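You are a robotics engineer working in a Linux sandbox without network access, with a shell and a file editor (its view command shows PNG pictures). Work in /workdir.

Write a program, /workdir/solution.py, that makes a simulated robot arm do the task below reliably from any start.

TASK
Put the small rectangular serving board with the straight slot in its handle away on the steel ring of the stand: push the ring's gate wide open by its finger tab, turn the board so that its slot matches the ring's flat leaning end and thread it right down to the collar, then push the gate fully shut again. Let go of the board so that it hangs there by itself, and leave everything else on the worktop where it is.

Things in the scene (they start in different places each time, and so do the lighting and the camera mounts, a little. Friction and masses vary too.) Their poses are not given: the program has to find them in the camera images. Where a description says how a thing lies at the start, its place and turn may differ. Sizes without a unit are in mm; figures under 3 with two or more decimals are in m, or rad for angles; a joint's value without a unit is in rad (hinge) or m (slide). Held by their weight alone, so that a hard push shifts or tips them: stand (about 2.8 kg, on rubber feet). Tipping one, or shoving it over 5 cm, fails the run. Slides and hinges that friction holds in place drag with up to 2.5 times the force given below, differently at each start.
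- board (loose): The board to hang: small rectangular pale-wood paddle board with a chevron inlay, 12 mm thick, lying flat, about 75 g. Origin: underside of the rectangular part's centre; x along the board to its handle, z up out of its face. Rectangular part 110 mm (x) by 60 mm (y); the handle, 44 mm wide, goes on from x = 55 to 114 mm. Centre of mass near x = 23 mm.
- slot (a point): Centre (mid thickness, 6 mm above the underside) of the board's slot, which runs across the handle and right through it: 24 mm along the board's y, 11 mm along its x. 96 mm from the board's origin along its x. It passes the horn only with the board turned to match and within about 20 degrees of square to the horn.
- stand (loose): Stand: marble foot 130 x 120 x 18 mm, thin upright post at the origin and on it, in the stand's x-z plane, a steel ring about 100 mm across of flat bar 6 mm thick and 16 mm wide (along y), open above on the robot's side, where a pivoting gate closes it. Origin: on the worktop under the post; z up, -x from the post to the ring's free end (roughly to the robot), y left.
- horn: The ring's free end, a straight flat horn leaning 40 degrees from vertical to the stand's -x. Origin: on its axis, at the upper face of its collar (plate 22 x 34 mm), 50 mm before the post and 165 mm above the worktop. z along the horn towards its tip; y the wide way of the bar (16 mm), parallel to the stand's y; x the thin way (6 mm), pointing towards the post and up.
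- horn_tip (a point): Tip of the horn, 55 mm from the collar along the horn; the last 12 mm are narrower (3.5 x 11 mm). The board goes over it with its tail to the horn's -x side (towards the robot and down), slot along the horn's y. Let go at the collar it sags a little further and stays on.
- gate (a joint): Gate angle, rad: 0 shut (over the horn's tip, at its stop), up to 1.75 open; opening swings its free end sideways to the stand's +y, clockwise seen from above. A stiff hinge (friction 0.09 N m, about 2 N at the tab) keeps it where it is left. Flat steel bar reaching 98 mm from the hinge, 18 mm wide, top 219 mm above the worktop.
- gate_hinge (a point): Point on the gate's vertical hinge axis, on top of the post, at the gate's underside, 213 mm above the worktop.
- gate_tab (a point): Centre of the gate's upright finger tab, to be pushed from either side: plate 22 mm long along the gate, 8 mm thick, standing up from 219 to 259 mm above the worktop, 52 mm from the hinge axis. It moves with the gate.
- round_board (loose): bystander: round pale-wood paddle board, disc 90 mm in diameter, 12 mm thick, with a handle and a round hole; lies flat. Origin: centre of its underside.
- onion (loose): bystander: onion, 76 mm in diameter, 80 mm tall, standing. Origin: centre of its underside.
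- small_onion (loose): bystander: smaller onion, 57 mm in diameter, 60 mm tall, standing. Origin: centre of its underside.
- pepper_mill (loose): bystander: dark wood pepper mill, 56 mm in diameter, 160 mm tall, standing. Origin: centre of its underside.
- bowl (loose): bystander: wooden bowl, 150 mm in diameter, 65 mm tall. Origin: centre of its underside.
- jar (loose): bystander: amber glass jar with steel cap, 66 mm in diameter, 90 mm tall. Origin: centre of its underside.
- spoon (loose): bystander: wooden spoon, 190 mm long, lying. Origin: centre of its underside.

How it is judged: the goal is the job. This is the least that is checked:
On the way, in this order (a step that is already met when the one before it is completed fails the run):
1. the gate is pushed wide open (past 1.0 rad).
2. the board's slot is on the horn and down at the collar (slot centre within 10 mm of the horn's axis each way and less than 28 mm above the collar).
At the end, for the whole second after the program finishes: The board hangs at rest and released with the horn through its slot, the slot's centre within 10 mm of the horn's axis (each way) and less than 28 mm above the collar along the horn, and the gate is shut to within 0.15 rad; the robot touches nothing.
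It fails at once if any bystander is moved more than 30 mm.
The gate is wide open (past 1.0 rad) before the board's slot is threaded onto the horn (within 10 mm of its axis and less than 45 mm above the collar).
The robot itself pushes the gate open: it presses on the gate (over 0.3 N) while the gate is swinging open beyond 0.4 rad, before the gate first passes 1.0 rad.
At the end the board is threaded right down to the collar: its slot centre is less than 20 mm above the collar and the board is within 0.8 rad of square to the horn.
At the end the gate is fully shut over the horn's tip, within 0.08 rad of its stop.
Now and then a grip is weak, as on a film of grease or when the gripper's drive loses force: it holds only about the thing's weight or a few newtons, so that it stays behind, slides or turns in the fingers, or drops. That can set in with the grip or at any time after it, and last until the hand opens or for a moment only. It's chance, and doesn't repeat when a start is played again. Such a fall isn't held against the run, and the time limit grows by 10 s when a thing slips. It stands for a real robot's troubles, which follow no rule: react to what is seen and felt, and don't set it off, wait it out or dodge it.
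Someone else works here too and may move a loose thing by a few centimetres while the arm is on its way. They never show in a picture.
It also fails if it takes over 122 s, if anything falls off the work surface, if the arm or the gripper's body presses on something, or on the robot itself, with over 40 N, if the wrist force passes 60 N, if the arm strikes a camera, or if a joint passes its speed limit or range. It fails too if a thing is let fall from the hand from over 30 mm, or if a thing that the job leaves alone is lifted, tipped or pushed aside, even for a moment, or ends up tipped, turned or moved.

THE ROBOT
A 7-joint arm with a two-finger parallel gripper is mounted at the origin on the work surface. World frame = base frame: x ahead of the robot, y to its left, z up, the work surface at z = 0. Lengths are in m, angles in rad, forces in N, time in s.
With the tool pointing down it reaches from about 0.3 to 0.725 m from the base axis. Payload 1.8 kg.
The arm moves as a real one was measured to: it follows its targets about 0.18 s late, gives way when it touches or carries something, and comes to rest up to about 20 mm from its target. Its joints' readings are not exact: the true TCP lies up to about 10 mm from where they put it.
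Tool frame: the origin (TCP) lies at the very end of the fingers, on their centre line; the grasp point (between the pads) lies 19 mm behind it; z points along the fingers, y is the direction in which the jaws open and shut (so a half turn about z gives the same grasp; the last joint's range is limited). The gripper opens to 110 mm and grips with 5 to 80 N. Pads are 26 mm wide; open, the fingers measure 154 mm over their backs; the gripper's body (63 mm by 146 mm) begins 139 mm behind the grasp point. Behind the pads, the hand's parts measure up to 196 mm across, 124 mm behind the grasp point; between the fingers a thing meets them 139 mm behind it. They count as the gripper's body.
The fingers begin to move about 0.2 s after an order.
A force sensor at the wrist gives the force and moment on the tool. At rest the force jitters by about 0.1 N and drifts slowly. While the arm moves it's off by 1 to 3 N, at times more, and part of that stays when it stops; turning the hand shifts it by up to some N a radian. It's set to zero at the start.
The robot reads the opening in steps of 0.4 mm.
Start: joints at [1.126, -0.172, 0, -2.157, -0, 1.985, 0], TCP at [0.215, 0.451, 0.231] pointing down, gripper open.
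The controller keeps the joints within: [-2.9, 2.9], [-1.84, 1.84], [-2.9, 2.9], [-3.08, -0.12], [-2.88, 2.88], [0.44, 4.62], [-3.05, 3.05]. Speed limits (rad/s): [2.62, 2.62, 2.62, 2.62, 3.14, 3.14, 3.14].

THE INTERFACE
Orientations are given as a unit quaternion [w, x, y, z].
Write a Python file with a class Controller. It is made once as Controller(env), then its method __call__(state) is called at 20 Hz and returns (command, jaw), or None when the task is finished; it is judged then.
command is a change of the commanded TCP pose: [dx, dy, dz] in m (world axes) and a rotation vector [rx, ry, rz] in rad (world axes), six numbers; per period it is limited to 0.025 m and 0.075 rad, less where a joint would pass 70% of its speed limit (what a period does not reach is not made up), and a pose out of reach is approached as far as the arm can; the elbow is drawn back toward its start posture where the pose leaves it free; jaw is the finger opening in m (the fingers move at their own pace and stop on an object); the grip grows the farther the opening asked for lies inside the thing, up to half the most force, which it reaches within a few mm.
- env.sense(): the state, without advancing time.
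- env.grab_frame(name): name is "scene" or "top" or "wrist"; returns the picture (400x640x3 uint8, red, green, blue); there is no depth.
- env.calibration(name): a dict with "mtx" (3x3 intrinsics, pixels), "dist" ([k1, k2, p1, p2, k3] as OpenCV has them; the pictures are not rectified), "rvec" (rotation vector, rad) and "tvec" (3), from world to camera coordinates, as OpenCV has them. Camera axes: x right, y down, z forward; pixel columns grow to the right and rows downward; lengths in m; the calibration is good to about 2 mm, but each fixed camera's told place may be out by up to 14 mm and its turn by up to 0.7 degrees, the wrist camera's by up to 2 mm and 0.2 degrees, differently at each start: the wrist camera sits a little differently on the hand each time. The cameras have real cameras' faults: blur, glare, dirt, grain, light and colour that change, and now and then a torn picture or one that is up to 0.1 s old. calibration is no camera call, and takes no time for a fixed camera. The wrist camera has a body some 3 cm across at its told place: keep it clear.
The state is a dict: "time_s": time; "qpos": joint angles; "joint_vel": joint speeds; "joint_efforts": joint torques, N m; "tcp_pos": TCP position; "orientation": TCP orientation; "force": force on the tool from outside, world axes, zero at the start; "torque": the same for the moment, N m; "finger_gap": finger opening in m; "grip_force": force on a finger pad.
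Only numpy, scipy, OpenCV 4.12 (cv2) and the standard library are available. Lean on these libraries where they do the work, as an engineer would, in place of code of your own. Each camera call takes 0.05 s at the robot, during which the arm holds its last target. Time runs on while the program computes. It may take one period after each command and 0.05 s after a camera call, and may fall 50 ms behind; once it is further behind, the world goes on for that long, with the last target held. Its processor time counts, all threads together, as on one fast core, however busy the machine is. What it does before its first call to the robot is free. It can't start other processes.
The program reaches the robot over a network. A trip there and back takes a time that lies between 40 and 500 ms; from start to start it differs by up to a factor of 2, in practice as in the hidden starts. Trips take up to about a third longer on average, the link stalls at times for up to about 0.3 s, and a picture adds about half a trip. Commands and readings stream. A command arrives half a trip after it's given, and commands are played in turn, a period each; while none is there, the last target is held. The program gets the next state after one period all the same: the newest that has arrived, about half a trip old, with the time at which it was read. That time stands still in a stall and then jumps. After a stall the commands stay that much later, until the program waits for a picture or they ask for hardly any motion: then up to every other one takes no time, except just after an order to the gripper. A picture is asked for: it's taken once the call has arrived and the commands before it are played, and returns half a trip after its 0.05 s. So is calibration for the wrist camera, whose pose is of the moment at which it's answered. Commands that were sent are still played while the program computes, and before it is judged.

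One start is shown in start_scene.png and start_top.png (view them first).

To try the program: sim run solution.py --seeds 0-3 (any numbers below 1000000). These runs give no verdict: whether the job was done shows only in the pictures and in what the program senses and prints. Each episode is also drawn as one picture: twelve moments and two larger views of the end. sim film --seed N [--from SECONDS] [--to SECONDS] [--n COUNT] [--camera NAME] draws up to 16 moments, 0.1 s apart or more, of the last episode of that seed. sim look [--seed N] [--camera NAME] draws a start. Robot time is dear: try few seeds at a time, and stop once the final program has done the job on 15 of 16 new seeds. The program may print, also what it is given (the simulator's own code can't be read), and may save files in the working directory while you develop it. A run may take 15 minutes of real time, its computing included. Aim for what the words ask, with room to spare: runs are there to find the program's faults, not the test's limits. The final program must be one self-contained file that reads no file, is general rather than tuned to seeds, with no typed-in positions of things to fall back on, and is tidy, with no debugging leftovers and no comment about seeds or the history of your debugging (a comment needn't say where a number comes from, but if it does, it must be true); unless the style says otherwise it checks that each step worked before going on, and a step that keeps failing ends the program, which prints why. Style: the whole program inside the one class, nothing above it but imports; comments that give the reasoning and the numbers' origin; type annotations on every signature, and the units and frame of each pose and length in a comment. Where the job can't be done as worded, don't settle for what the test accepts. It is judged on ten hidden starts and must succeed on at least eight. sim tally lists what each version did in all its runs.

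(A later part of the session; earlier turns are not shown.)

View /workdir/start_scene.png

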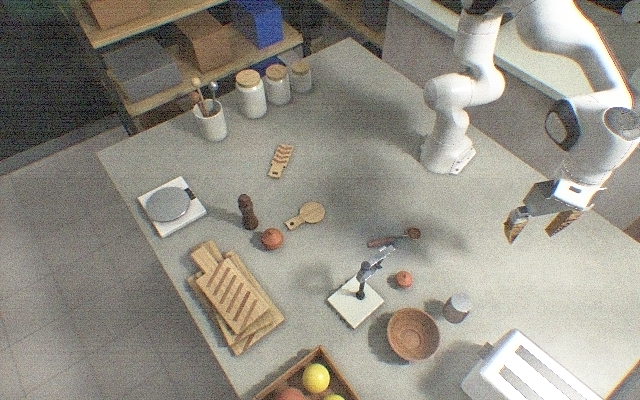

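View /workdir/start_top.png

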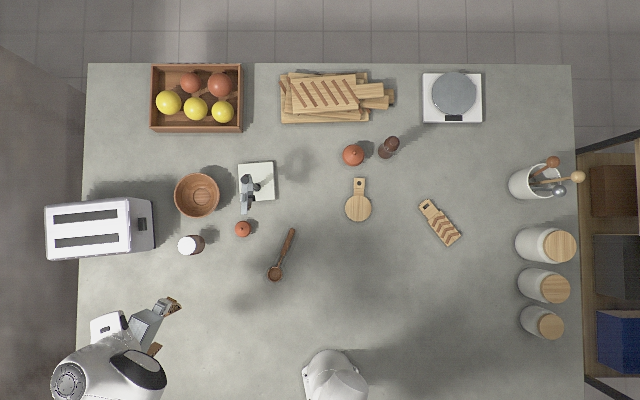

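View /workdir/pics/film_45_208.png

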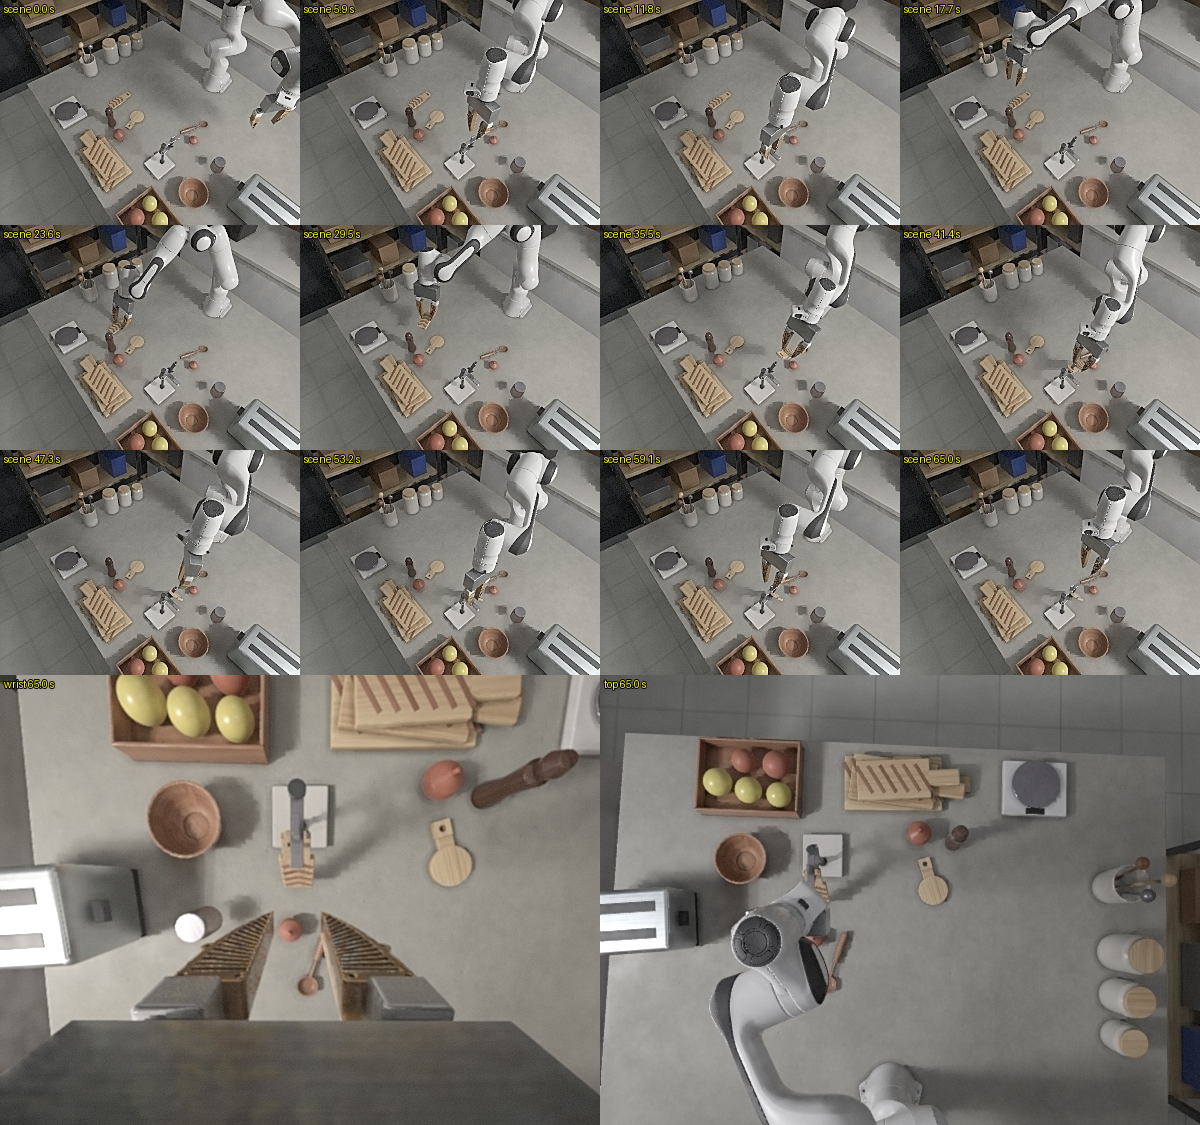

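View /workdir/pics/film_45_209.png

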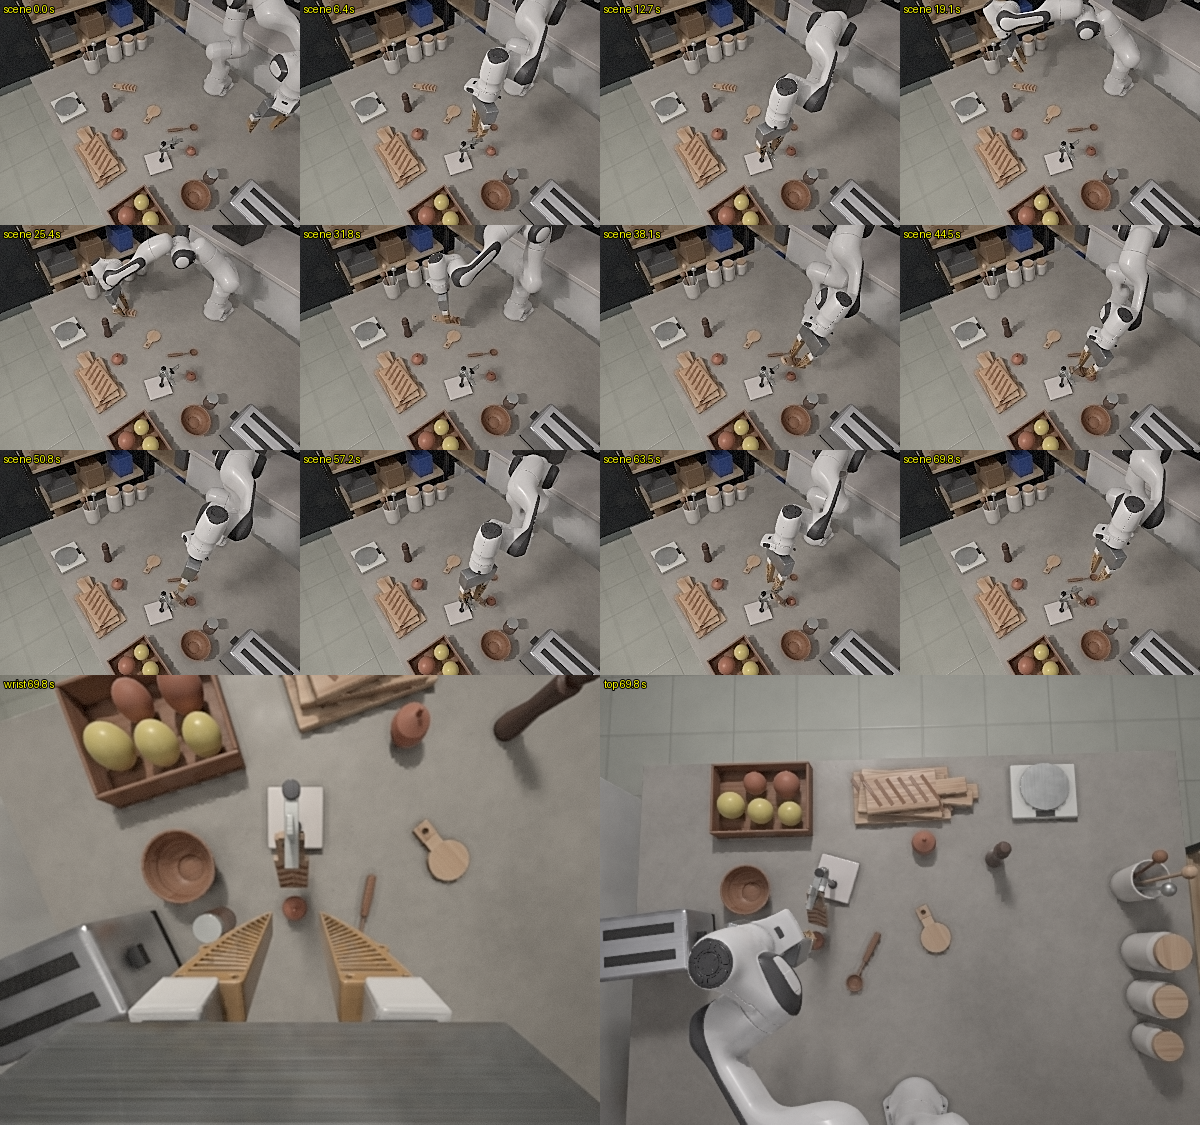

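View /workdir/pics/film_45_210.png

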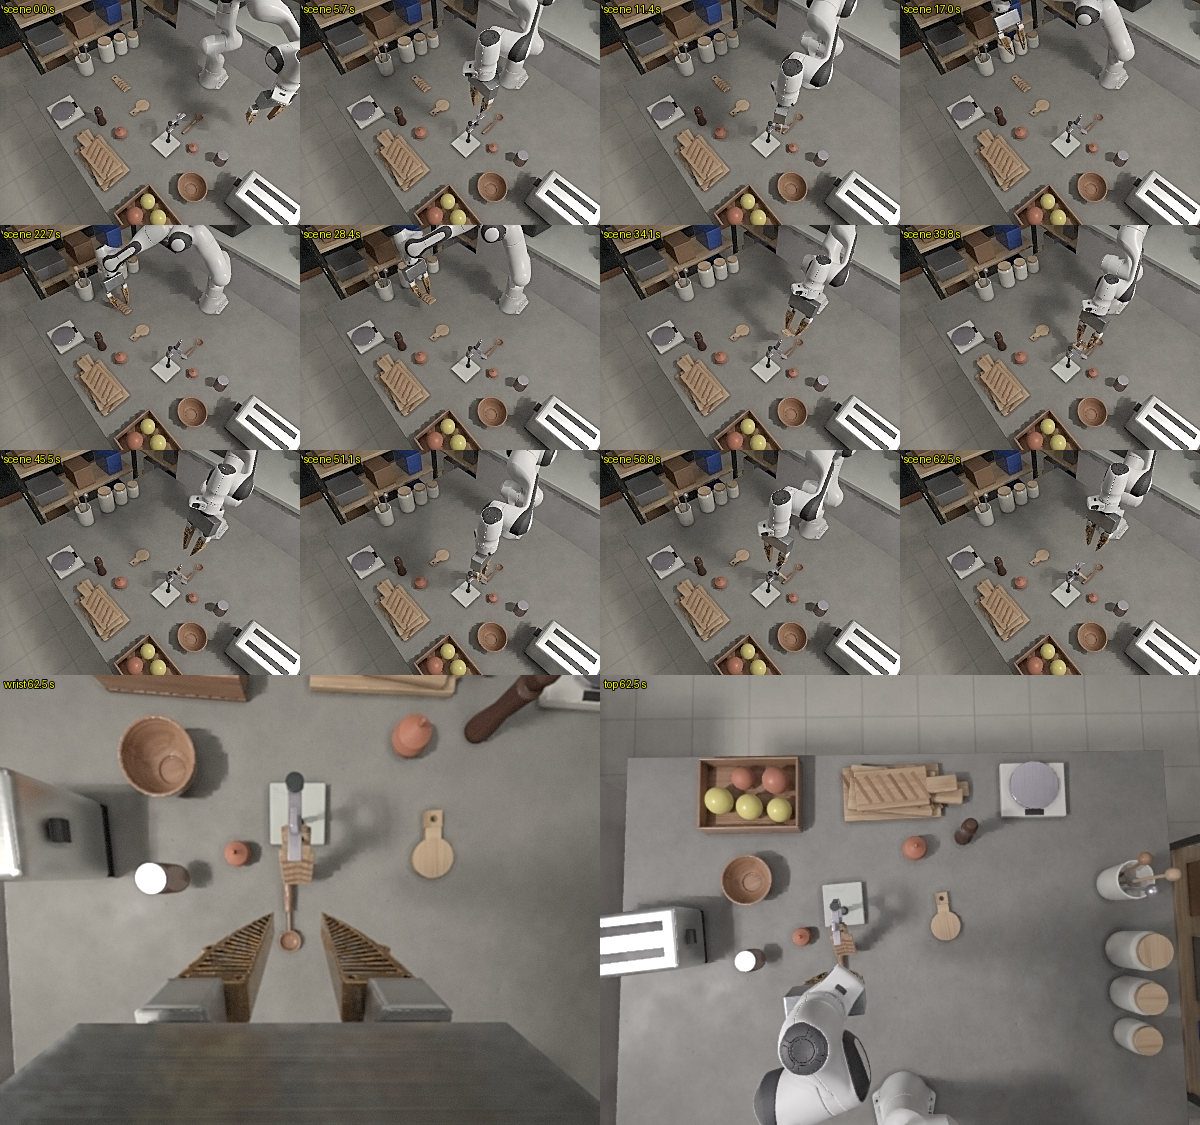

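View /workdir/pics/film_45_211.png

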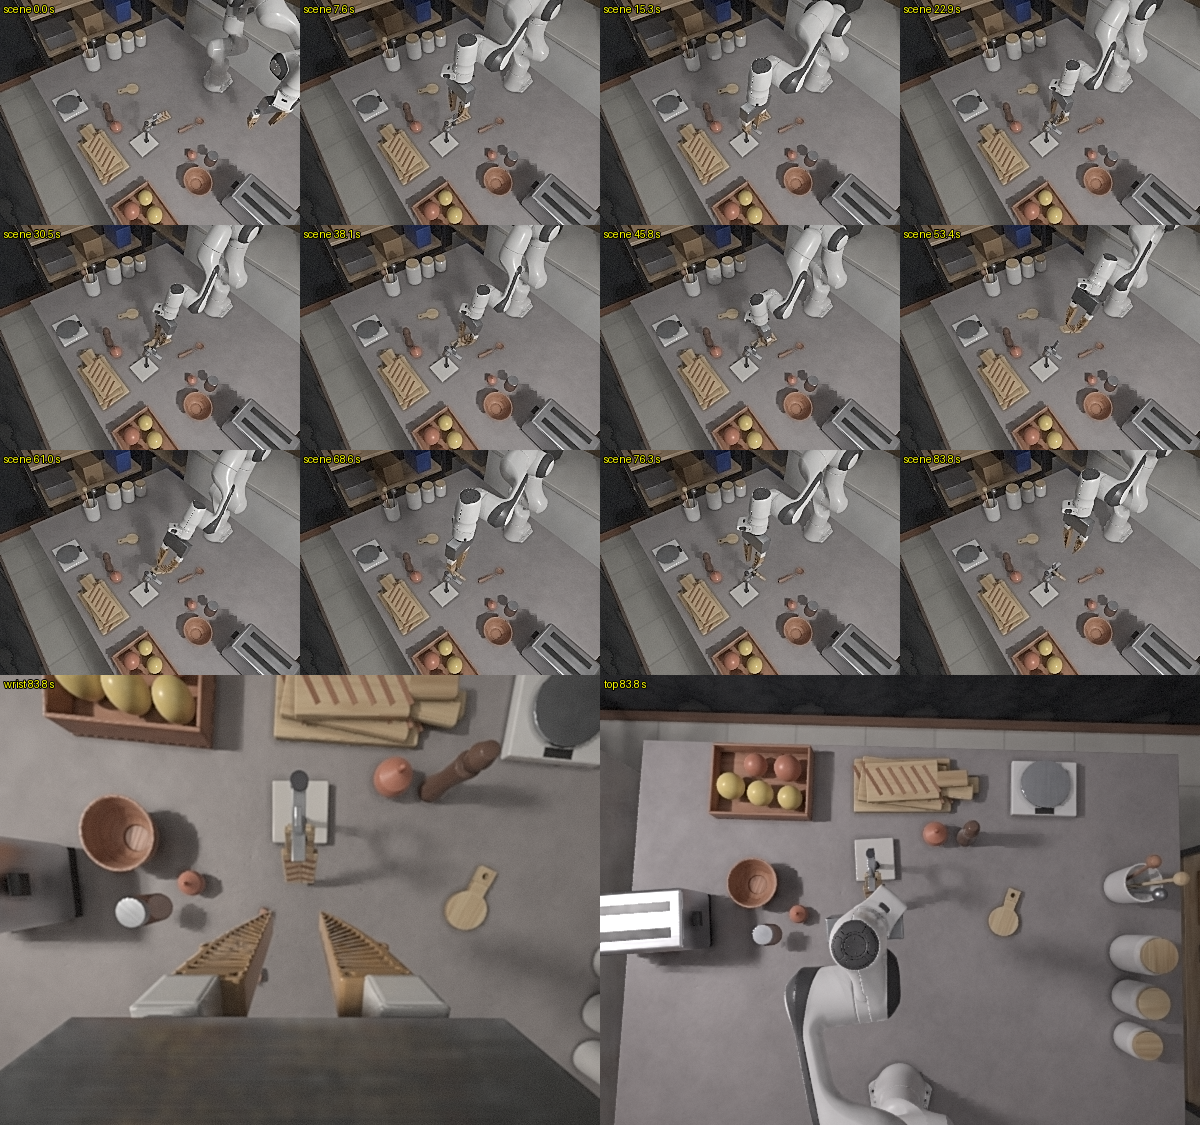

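```bash
cd /workdir && sim run solution.py --seeds 212-215
```

```text
seed 212: ran (89.58 s, 2.73 s of it while the program computed)
  peaks (forces smoothed over 0.04 s; joint_speed as a share of its limit): {'wrist_N': 6.57, 'joint_speed': 0.44}
  printed:
    Done: the board hangs at the collar and the gate is shut.
seed 213: ran (81.91 s, 2.77 s of it while the program computed)
  peaks (forces smoothed over 0.04 s; joint_speed as a share of its limit): {'wrist_N': 7.24, 'joint_speed': 0.39}
  printed:
    Done: the board hangs at the collar and the gate is shut.
seed 214: ran (90.67 s, 2.71 s of it while the program computed)
  peaks (forces smoothed over 0.04 s; joint_speed as a share of its limit): {'wrist_N': 5.95, 'joint_speed': 0.44}; upsets: ['board was moved 24 mm at 19.4 s']
  printed:
    Done: the board hangs at the collar and the gate is shut.
seed 215: ran (65.42 s, 2.74 s of it while the program computed)
  peaks (forces smoothed over 0.04 s; joint_speed as a share of its limit): {'wrist_N': 6.99, 'joint_speed': 0.42}; upsets: ['board was moved 25 mm at 17.5 s']
  printed:
    Done: the board hangs at the collar and the gate is shut.
seed 212 drawn, picture: /workdir/pics/film_49_212.png
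seed 213 drawn, picture: /workdir/pics/film_49_213.png
seed 214 drawn, picture: /workdir/pics/film_49_214.png
seed 215 drawn, picture: /workdir/pics/film_49_215.png
4 run
```

View /workdir/pics/film_49_212.png

View /workdir/pics/film_49_213.png

View /workdir/pics/film_49_214.png

View /workdir/pics/film_49_215.png

```bash
cd /workdir && sim tally; md5sum solution.py; grep -nE "seed|debug|open\(|pickle" solution.py
```

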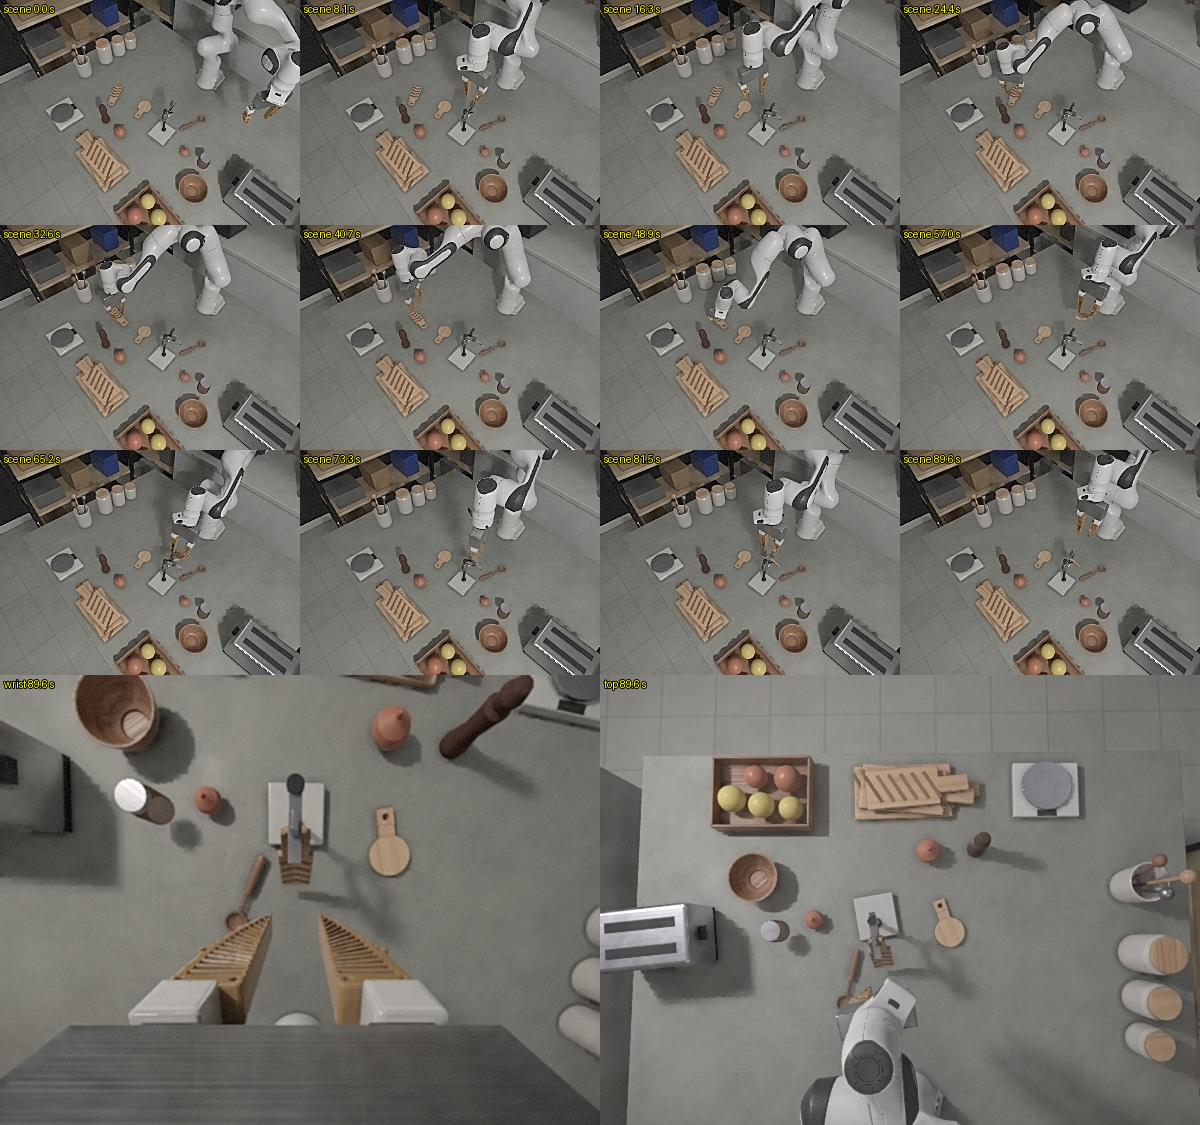

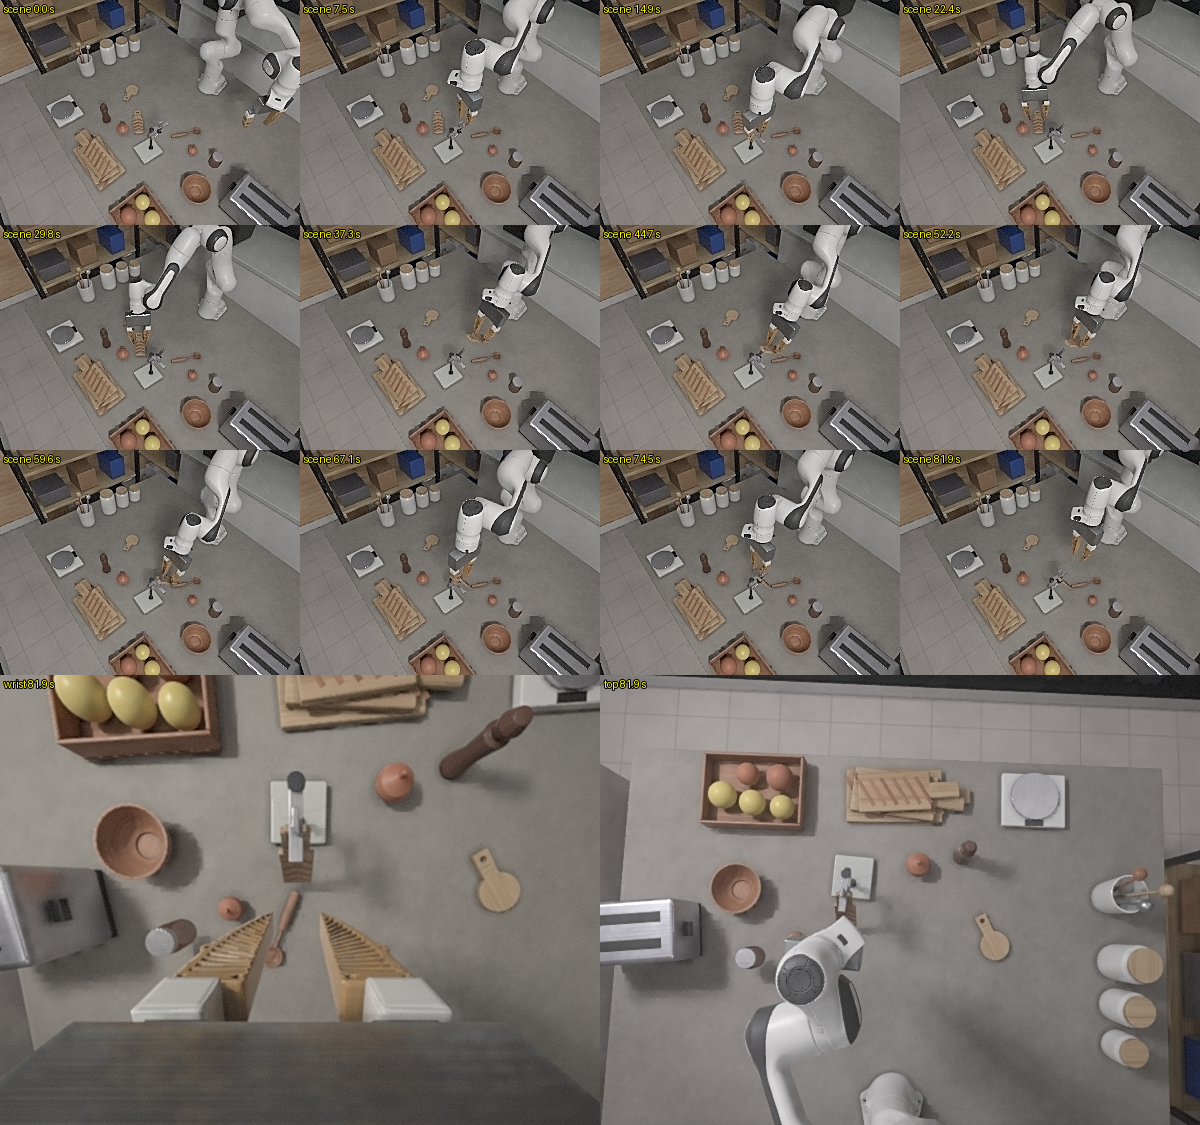

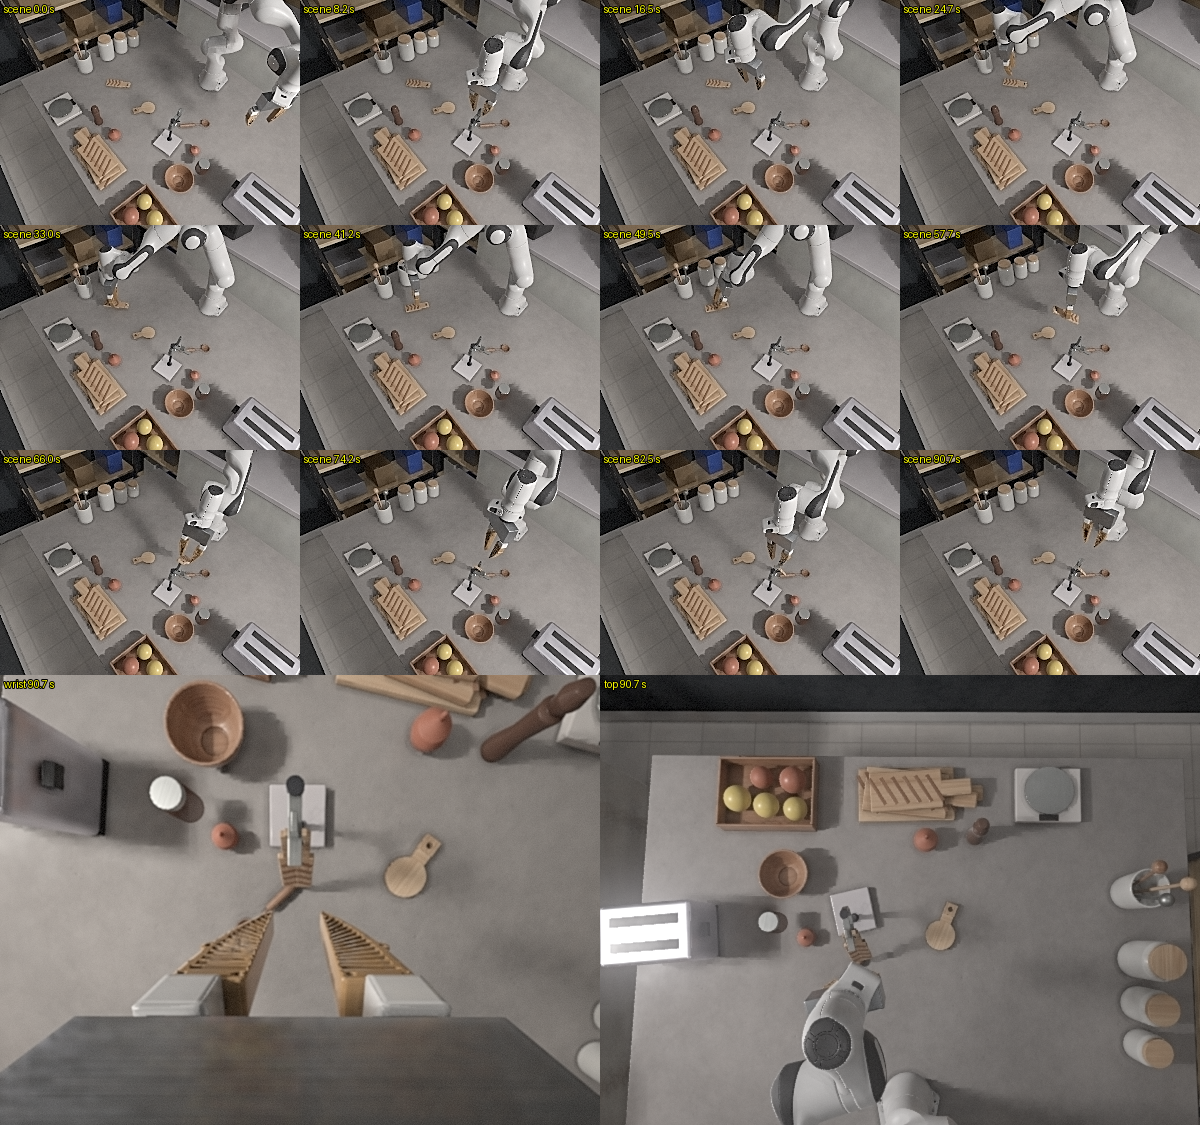

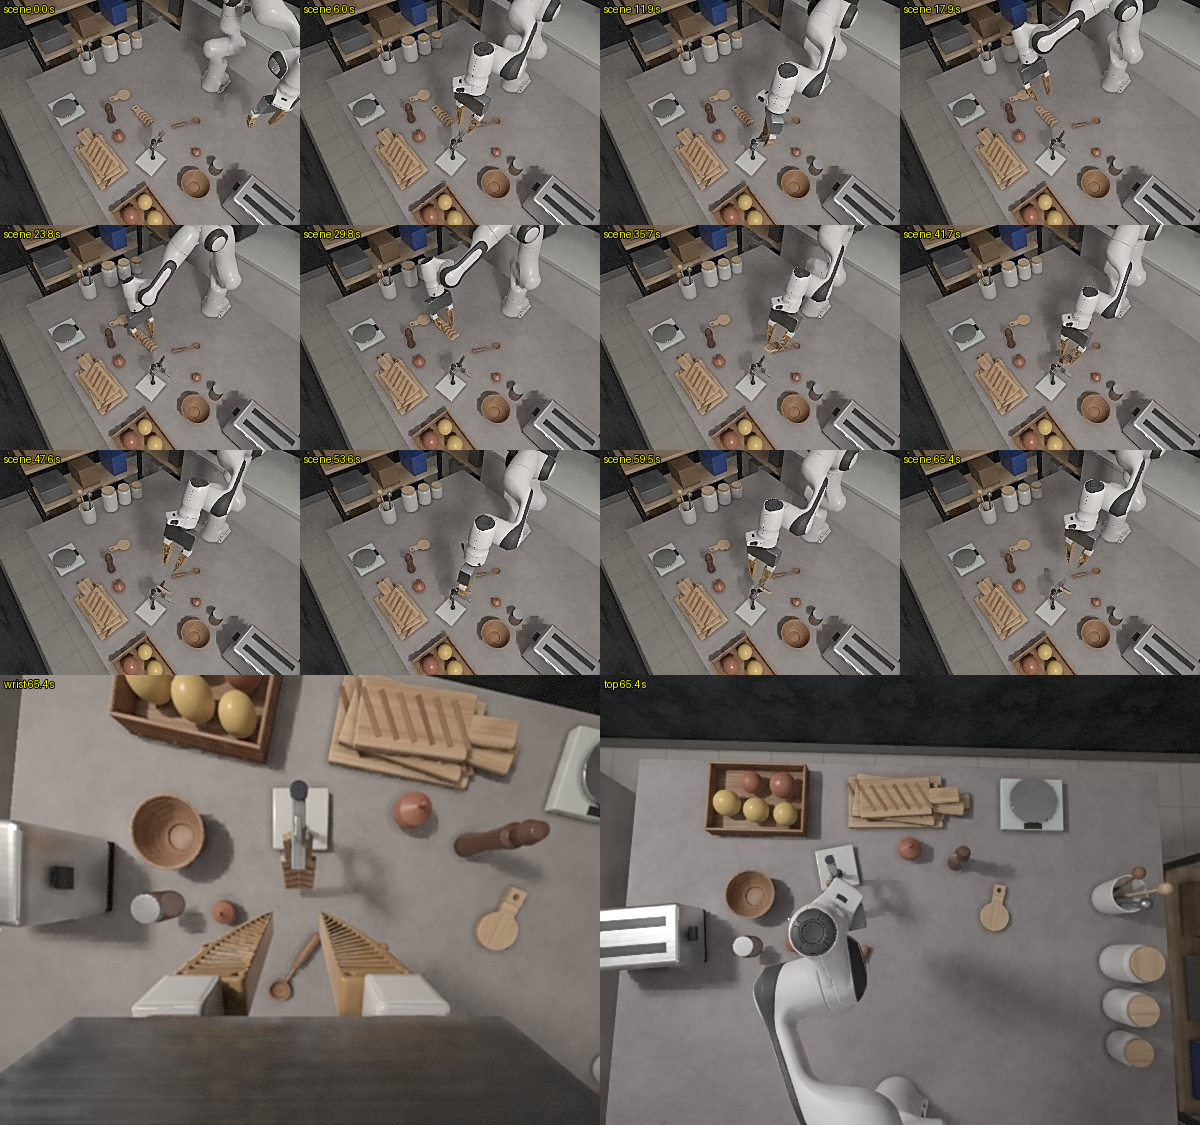

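```text
versions 1-1: 1 runs
version 2, p1.py: 1 runs, on seeds 1; peak wrist force 2 N, highest fall 0 mm, largest shift of a thing to be left alone 0 mm
version 3, dev.py: 1 runs, on seeds 1; peak wrist force 10 N, highest fall 0 mm, largest shift of a thing to be left alone 0 mm
version 4, dev.py: 1 runs, on seeds 1; peak wrist force 8 N, highest fall 0 mm, largest shift of a thing to be left alone 0 mm
version 5, dev.py: 1 runs, on seeds 1; peak wrist force 6 N, highest fall 2 mm, largest shift of a thing to be left alone 0 mm
version 6, dev.py: 3 runs, on seeds 2-4; peak wrist force 10 N, highest fall 1 mm, largest shift of a thing to be left alone 0 mm
version 7, dev.py: 4 runs, on seeds 2,18,23,28; peak wrist force 9 N, highest fall 2 mm, largest shift of a thing to be left alone 0 mm
version 8, dev.py: 4 runs, on seeds 11,13,18,23; peak wrist force 8 N, highest fall 2 mm, largest shift of a thing to be left alone 0 mm
version 9, dev.py: 6 runs, on seeds 100-105; peak wrist force 7 N, highest fall 2 mm, largest shift of a thing to be left alone 0 mm
version 10, dev.py: 6 runs, on seeds 105-110; peak wrist force 8 N, highest fall 2 mm, largest shift of a thing to be left alone 0 mm
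version 11, devi.py: 3 runs, on seeds 3-4,11; peak wrist force 11 N, highest fall 100 mm, largest shift of a thing to be left alone 40 mm
version 12, devi.py: 2 runs, on seeds 11,13; peak wrist force 10 N, highest fall 107 mm, largest shift of a thing to be left alone 34 mm
version 13, solution.py as it stands: 16 runs, on seeds 200-215; peak wrist force 8 N, highest fall 2 mm, largest shift of a thing to be left alone 0 mm
01c1954172a33d26eb53f406716d203e  solution.py
```

```bash
cd /workdir && cat inj.py; ls -t pics | head -30; sim run --help 2>&1 | head -20; grep -nE "^seed (11|13):" all.txt; ls -t *.txt; cat last.txt | cut -c1-200 | head -120
```

```text
_Dev=Controller
class Controller(_Dev):
    inj=None
    def __call__(s,st):
        r=super().__call__(st)
        if s.inj is None and s.held is not None:
            sl=s._slot_on_horn(s._tool()@s.held)
            mode={493:'carry',565:'tip',620:'half',671:'far'}.get(int(s.tag.split('_')[0]),'carry')
            if {'carry':0.15<np.linalg.norm(sl)<0.3,'far':np.linalg.norm(sl)<0.11,'tip':np.linalg.norm(sl)<0.082,'half':np.linalg.norm(sl)<0.042}[mode]:
                s.inj=8; s.P('INJECT',mode,st['tcp_pos'])
        if s.inj and r is not None:
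            s.inj-=1; return r[0],0.066
        return r
film_49_215.png
film_49_214.png
film_49_213.png
film_49_212.png
film_45_211.png
film_45_210.png
film_45_209.png
film_45_208.png
film_41_207.png
film_41_206.png
film_41_205.png
film_41_204.png
film_37_203.png
film_37_202.png
film_37_201.png
film_37_200.png
film_33_13.png
film_33_11.png
part_1_11.png
film_31_11.png
film_31_4.png
film_31_3.png
film_28_110.png
film_28_109.png
film_28_108.png
film_28_107.png
film_28_106.png
film_28_105.png
film_22_105.png
film_22_104.png
usage: sim run [-h] [--seeds SEEDS] [--film] program

positional arguments:
  program

options:
  -h, --help     show this help message and exit
  --seeds SEEDS
  --film
lasti.txt
all.txt
last.txt
seed 105: ran (65.64 s, 2.23 s of it while the program computed)
  peaks (forces smoothed over 0.04 s; joint_speed as a share of its limit): {'wrist_N': 4.7, 'joint_speed': 0.37}; upsets: ['board was moved 29 mm at 19.5 s']
  printed:
    lag 8
    0.7 survey stand [0.6921 0.2324] 0.01 0.13 board [ 0.5245 -0.3432] -1.56 mills [ 0.717  -0.1962]
    5.1 stand S0.92x1 tip [598.6 203.6 205.9] [ 0.008 -0.009 -0.011] gate 0.074
    7.7 stand S0.85x1 tip [598.4 203.  206.2] [ 0.006 -0.008 -0.011] gate 0.137
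    11.4 feel False from 9.9 err0 [-2.3 -0.9 -0.2] tcp [628.3 211.4 232.6] Fmax 0.7 Fend [ 0.   0.3 -0.3]
    15.7   sweep 1.28 radius 48.0 60.0 50.0 z 229.0 pad N 3.6 3.0
    16.2 stand S0.85x1 tip [595.1 205.2 205.6] [ 0.009 -0.013 -0.012] gate 1.501
    17.1 grasp True x 0.018 lean 0.35 flip False clear 0.178 tips 0.162 [ 0.64 -0.79]
    21.2 lying B0.87x1 P0.84x1 [ 524.9 -358.9   -5.2] [-1.549  0.     0.   ]
    21.2 mills [ 0.7054 -0.2212]
    21.2 grasp True x 0.018 lean 0.35 flip False clear 0.163 tips 0.127 [ 0.64 -0.79]
    24.6 lying B0.82x1 P0.84x1 [ 527.5 -355.1   -4.1] [-1.543  0.     0.   ]
    27.5 feel True from 24.8 err0 [ 0.8  6.3 -7.4] tcp [ 527.9 -373.1    1.5] Fmax 4.8 Fend [-1.1  0.4  2.6]
    30.8 picked True B0.80x4 gap 0.0573 grip 40.0 [ 72.1   2.2 -28.5] [ 0.002  0.368 -3.136]
    35.3 stand S0.82x1 B0.77x4 tip [598.7 209.7 210.7] [ 0.02  -0.005 -0.008] gate 1.509 slot [  7.2  -2.3 126.4] inhand [ 72.1   2.  -29.2] [-0.006  0.369  3.131]
    37.1 stand S0.80x1 B0.79x4 tip [598.  209.6 208.6] [ 0.017 -0.003 -0.008] gate 1.513 slot [  4.2   1.7 107.3] inhand [ 72.3   2.1 -31.4] [-0.007  0.378  3.123]
    44.3   path [ 0.5 -0.2 80. ] [-0.6 -0.3 69.9] [ 0.2  0.1 60.7] [-0.1 -0.  48.7] [ 0.   0.1 30. ] Fside 1.0
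    44.3 feel True from 37.4 err0 [-3.4 -1.3 -2.5] tcp [571.5 211.3 117.5] Fmax 4.3 Fend [-3.2 -0.3  2.8]
    45.0 stand S0.76x1 B0.77x4 tip [596.3 210.  208.5] [ 0.016 -0.003 -0.008] gate 1.511 slot [1.6 1.7 8.3] inhand [ 70.5   2.1 -34.4] [ 0.001  0.432 -3.135]
    47.7 hangs True S0.79x1 B0.80x10 [-2.   1.5 13. ] [ 0.005 -0.391  0.003]
    52.5 stand S0.84x1 tip [596.1 203.8 206. ] [ 0.007 -0.012 -0.012] gate 1.52
    55.7 feel False from 54.2 err0 [ 3.2  1.  -2.4] tcp [677.6 260.5 232.8] Fmax 1.5 Fend [ 0.5  0.9 -0.2]
    60.3   sweep -1.44 radius 49.0 56.0 56.0 z 227.0 pad N 3.6 2.8
    60.7 stand S0.83x1 tip [596.7 204.1 205.1] [ 0.011 -0.01  -0.011] gate 0.016
    63.8 stand S0.88x1 tip [599.4 205.1 206.2] [ 0.007 -0.009 -0.009] gate -0.006
    64.1 hangs True S0.88x1 B0.77x10 [-2.   2.7 10. ] [ 0.009 -0.399  0.003]
    Done: the board hangs at the collar and the gate is shut.
    saved 692_524 maxq7 1.91 q4 -2.44 -1.19
seed 106: ran (97.17 s, 2.66 s of it while the program computed)
  peaks (forces smoothed over 0.04 s; joint_speed as a share of its limit): {'wrist_N': 8.33, 'joint_speed': 0.49}
  printed:
    lag 9
    1.1 survey stand [0.6283 0.0699] -0.03 0.06 board [ 0.6577 -0.0641] 3.09 mills [ 0.6892 -0.1831]
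    7.1 stand S0.85x1 tip [547.7  69.5 205.5] [-0.028 -0.016 -0.01 ] gate 0.031
    10.9 feel False from 9.3 err0 [-0.7 -2.5 -0.6] tcp [574.3  71.  230.8] Fmax 0.9 Fend [ 0.5 -0.4 -0.2]
    15.4   sweep 1.39 radius 47.0 59.0 52.0 z 230.0 pad N 2.3 1.6
    15.9 stand S0.86x1 tip [547.3  70.3 205.3] [-0.018 -0.018 -0.016] gate 1.446
    16.9 grasp False x 0.018 lean 0.2 flip True clear 0.037 tips 0.056 [0.49 0.05]
    21.0 lying B0.91x1 P0.90x1 [662.5 -67.1  -1.6] [3.098 0.    0.   ]
    21.0 mills [ 0.6972 -0.1842]
    21.0 grasp False x 0.018 lean 0.2 flip True clear 0.039 tips 0.055 [0.49 0.07]
    23.7 lying B0.91x1 P0.94x1 [661.5 -63.4  -1. ] [3.102 0.    0.   ]
    27.1 feel True from 24.0 err0 [-3.5  3.8 -5.3] tcp [643.8 -62.7   3.7] Fmax 7.3 Fend [-0.9  0.1  1.3]
    The grip is weak at 28 s.
    32.3 picked False B0.87x4 gap 0.0548 grip 40.0 [-79.2   0.2 -15.7] [ 3.142  0.194 -3.136]
    38.5 feel True from 36.2 err0 [-1.5 -0.1  0.6] tcp [ 531.3 -135.4    4.8] Fmax 7.0 Fend [-1.4  0.8  4.9]
    41.0 put down [ 0.5466 -0.1363 -0.    ] 3.1003667965493613
    41.0 grasp True x 0.018 lean 0.35 flip False clear 0.13 tips 0.068 [ 0.35 -2.87]
    48.1 lying B0.84x1 P0.81x1 [ 545.8 -135.3    0.3] [3.103 0.    0.   ]
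    51.1 feel True from 48.4 err0 [-1.2  0.  -2. ] tcp [ 526.7 -135.4    2.2] Fmax 8.4 Fend [-4.   1.1  4.8]
    54.8 picked True B0.81x4 gap 0.0555 grip 40.0 [ 72.2   1.  -31.2] [ 0.006  0.365 -3.133]
    60.6 stand S0.86x1 B0.83x4 tip [549.   77.5 209.3] [-0.014 -0.003 -0.007] gate 1.444 slot [  7.3  -8.6 124.6] inhand [ 70.8   1.2 -29.4] [ 0.005  0.367 -3.137]
    63.0 stand S0.85x1 B0.82x4 tip [548.8  77.6 209.2] [-0.013 -0.001 -0.006] gate 1.442 slot [-1.5  0.7 99.1] inhand [ 70.6   1.2 -27.8] [ 0.005  0.359 -3.135]
    70.2   path [ 0.1 -0.6 79.6] [-0.4 -0.1 70.3] [ 0.1  0.  60.6] [-0.2  0.8 49.1] [-0.   1.  30.3] Fside 1.3
    70.2 feel False from 63.3 err0 [ 1.2 -0.9  0.9] tcp [533.5  76.7 109.1] Fmax 1.3 Fend [-0.2 -0.1 -0.9]
    70.9 stand S0.78x1 B0.75x23 tip [548.7  79.  206.8] [-0.011 -0.001 -0.013] gate 1.447 slot [ 0.2 -1.5 12.8] inhand [ 61.5   1.  -48.2] [-0.     0.651  3.136]
    73.6 stand S0.79x1 B0.71x4 tip [549.1  79.3 206.6] [-0.013 -0.001 -0.012] gate 1.446 slot [-4.  -1.4 14.2] inhand [ 58.7   0.8 -35.3] [ 0.004  0.564 -3.135]
    76.0   path [ 0.2 -5.8 27.7] [ 0.2 -5.8 27.7] [ 0.2 -5.8 27.7] [ 0.2 -5.8 27.7] [ 0.2 -5.8 27.7] Fside 2.5
    76.0 feel True from 74.0 err0 [-7.4  1.8 13. ] tcp [528.3  79.4 124.4] Fmax 4.0 Fend [-2.1 -1.4  3. ]
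    76.7 stand S0.66x1 B0.76x4 tip [547.9  74.  209.2] [-0.013 -0.003 -0.001] gate 1.443 slot [-0.4  4.9  5.3] inhand [ 57.2   0.9 -39.1] [ 0.001  0.612 -3.137]
    79.6 hangs True S0.79x1 B0.72x10 [-2.   2.7  9.5] [ 0.017 -0.407 -0.012]
    84.0 stand S0.82x1 tip [547.9  69.4 205. ] [-0.023 -0.018 -0.012] gate 1.453
    86.8 feel False from 85.3 err0 [ 2.1 -1.  -0.3] tcp [627.2 123.5 227.9] Fmax 0.8 Fend [ 0.2  0.2 -0.4]
    91.3   sweep -1.37 radius 53.0 55.0 53.0 z 231.0 pad N 3.7 3.0
    91.9 stand S0.84x1 tip [547.3  70.7 204.6] [-0.021 -0.012 -0.011] gate 0.015
    95.0 stand S0.87x1 tip [549.3  72.7 206.7] [-0.023 -0.009 -0.008] gate -0.015
    95.5 hangs True S0.86x1 B0.77x10 [-2.   3.7  9.4] [ 0.012 -0.378 -0.008]
    Done: the board hangs at the collar and the gate is shut.
    saved 628_658 maxq7 2.69 q4 -2.72 -1.53
seed 107: ran (65.65 s, 2.17 s of it while the program computed)
  peaks (forces smoothed over 0.04 s; joint_speed as a share of its limit): {'wrist_N': 5.3, 'joint_speed': 0.41}
  printed:
    lag 10
    1.0 survey stand [0.6709 0.1226] 0.13 0.11 board [ 0.4855 -0.3018] -1.18 mills [ 0.727  -0.2003]
    6.6 stand S0.87x1 tip [595.8 116.5 205.3] [ 0.143 -0.007 -0.01 ] gate 0.095
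    10.2 feel False from 8.5 err0 [-2.1 -1.6  2.5] tcp [620.1 126.  233.4] Fmax 0.9 Fend [0.  0.2 0.1]
    14.5   sweep 1.33 radius 46.0 58.0 53.0 z 229.0 pad N 3.8 3.1
    15.0 stand S0.85x1 tip [595.  116.5 206.1] [ 0.145 -0.008 -0.015] gate 1.415
    15.9 grasp True x 0.018 lean 0.35 flip False clear 0.155 tips 0.075 [ 0.61 -0.52]
    19.9 lying B0.86x1 P0.80x1 [ 481.3 -301.3   -5.3] [-1.17  0.    0.  ]
    19.9 mills [ 0.7388 -0.2014]
    19.9 grasp True x 0.018 lean 0.35 flip False clear 0.168 tips 0.064 [ 0.6 -0.5]
    22.6 lying B0.84x1 P0.82x1 [ 481.8 -297.4   -4.7] [-1.163  0.     0.   ]
    25.8 feel True from 22.9 err0 [-0.6  5.2 -6.6] tcp [ 489.3 -314.4    2.2] Fmax 5.3 Fend [-0.8  0.1  2.2]
    29.5 picked True B0.84x4 gap 0.0573 grip 40.0 [ 72.1   1.1 -27.1] [0.004 0.366 3.138]
    33.5 stand S0.84x1 B0.81x4 tip [595.6 122.9 208.4] [ 0.153 -0.002 -0.005] gate 1.407 slot [  6.9  -2.9 125.1] inhand [ 71.9   0.7 -26.2] [0.003 0.361 3.138]
    36.3 stand S0.84x1 B0.80x4 tip [595.6 122.9 207.8] [ 0.155 -0.    -0.011] gate 1.405 slot [  0.5  -0.2 103.2] inhand [ 72.4   0.7 -27.6] [0.002 0.363 3.137]
    43.2   path [ 1.  -0.2 79.6] [-0.7 -0.1 69.6] [ 0.1  0.  61. ] [ 0.1  0.  49.1] [ 0.1  0.  30.5] Fside 0.9
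    43.2 feel True from 36.5 err0 [-0.5  0.2 -0.2] tcp [571.5 119.  117.9] Fmax 4.6 Fend [-2.7 -0.2  1.9]
    43.9 stand S0.76x1 B0.80x4 tip [594.6 124.6 206.9] [ 0.149 -0.001 -0.013] gate 1.4 slot [ 1.7 -1.5  8.2] inhand [ 70.    0.8 -33.2] [0.003 0.443 3.138]
    46.9 hangs True S0.79x1 B0.83x10 [-2.  -0.5  9.7] [ 0.002 -0.389  0.014]
    51.0 stand S0.87x1 tip [595.4 116.1 206.8] [ 0.143 -0.008 -0.016] gate 1.408
    53.9 feel False from 52.2 err0 [ 1.2 -0.8 -1.6] tcp [662.4 181.9 228.6] Fmax 1.0 Fend [-0.1  0.2 -0.2]
    58.2   sweep -1.33 radius 52.0 55.0 53.0 z 229.0 pad N 3.9 3.5
    58.8 stand S0.91x1 tip [594.8 117.  205. ] [ 0.145 -0.006 -0.012] gate 0.052
    60.0   sweep -0.08 radius 52.0 53.0 52.0 z 235.0 pad N 4.3 4.0
    60.5 stand S0.90x1 tip [594.9 116.6 204.9] [ 0.147 -0.006 -0.012] gate 0.019
    63.6 stand S0.89x1 tip [596.  118.2 205.7] [ 0.146 -0.005 -0.011] gate -0.009
    64.1 hangs True S0.88x1 B0.79x10 [-2.  -0.2  9.5] [ 0.006 -0.388  0.009]
    Done: the board hangs at the collar and the gate is shut.
    saved 671_485 maxq7 1.64 q4 -2.58 -1.15
seed 108: ran (61.24 s, 2.11 s of it while the program computed)
  peaks (forces smoothed over 0.04 s; joint_speed as a share of its limit): {'wrist_N': 5.69, 'joint_speed': 0.43}; upsets: ['board was moved 27 mm at 14.8 s']
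  printed:
    lag 7
    0.6 survey stand [0.5503 0.1171] -0.1 0.09 board [ 0.6477 -0.1717] -1.78 mills [ 0.7562 -0.2277]
    5.2 stand S0.86x1 tip [470.8 124.5 204.8] [-0.092 -0.01  -0.011] gate 0.181
    8.1 feel False from 6.6 err0 [-3.3  0.9  2.3] tcp [499.3 131.8 230.9] Fmax 1.1 Fend [-0.4 -0.3 -0.3]
    12.3   sweep 1.24 radius 52.0 59.0 53.0 z 230.0 pad N 3.1 2.1
    12.7 stand S0.86x1 tip [470.9 125.  203.5] [-0.09  -0.013 -0.008] gate 1.384
    13.6 grasp True x 0.032 lean 0.61 flip False clear 0.02 tips 0.02 [ 0.64 -1.2 ]
    17.0 lying B0.83x1 P0.86x1 [ 629.1 -194.7   -7. ] [-1.781  0.     0.   ]
    17.0 mills [ 0.7616 -0.231 ]
    17.0 grasp True x 0.032 lean 0.35 flip False clear 0.04 tips 0.011 [ 0.6  -1.26]
    20.0 lying B0.77x1 P0.79x1 [ 631.6 -193.4   -3.4] [-1.783  0.     0.   ]
    22.9 feel True from 20.3 err0 [-0.8  3.6 -2.6] tcp [ 625.1 -224.7    2.7] Fmax 6.2 Fend [-1.1  0.6  1.6]
    26.1 picked True B0.75x4 gap 0.0573 grip 40.0 [ 58.   -0.3 -22.3] [-0.01   0.372  3.12 ]
```

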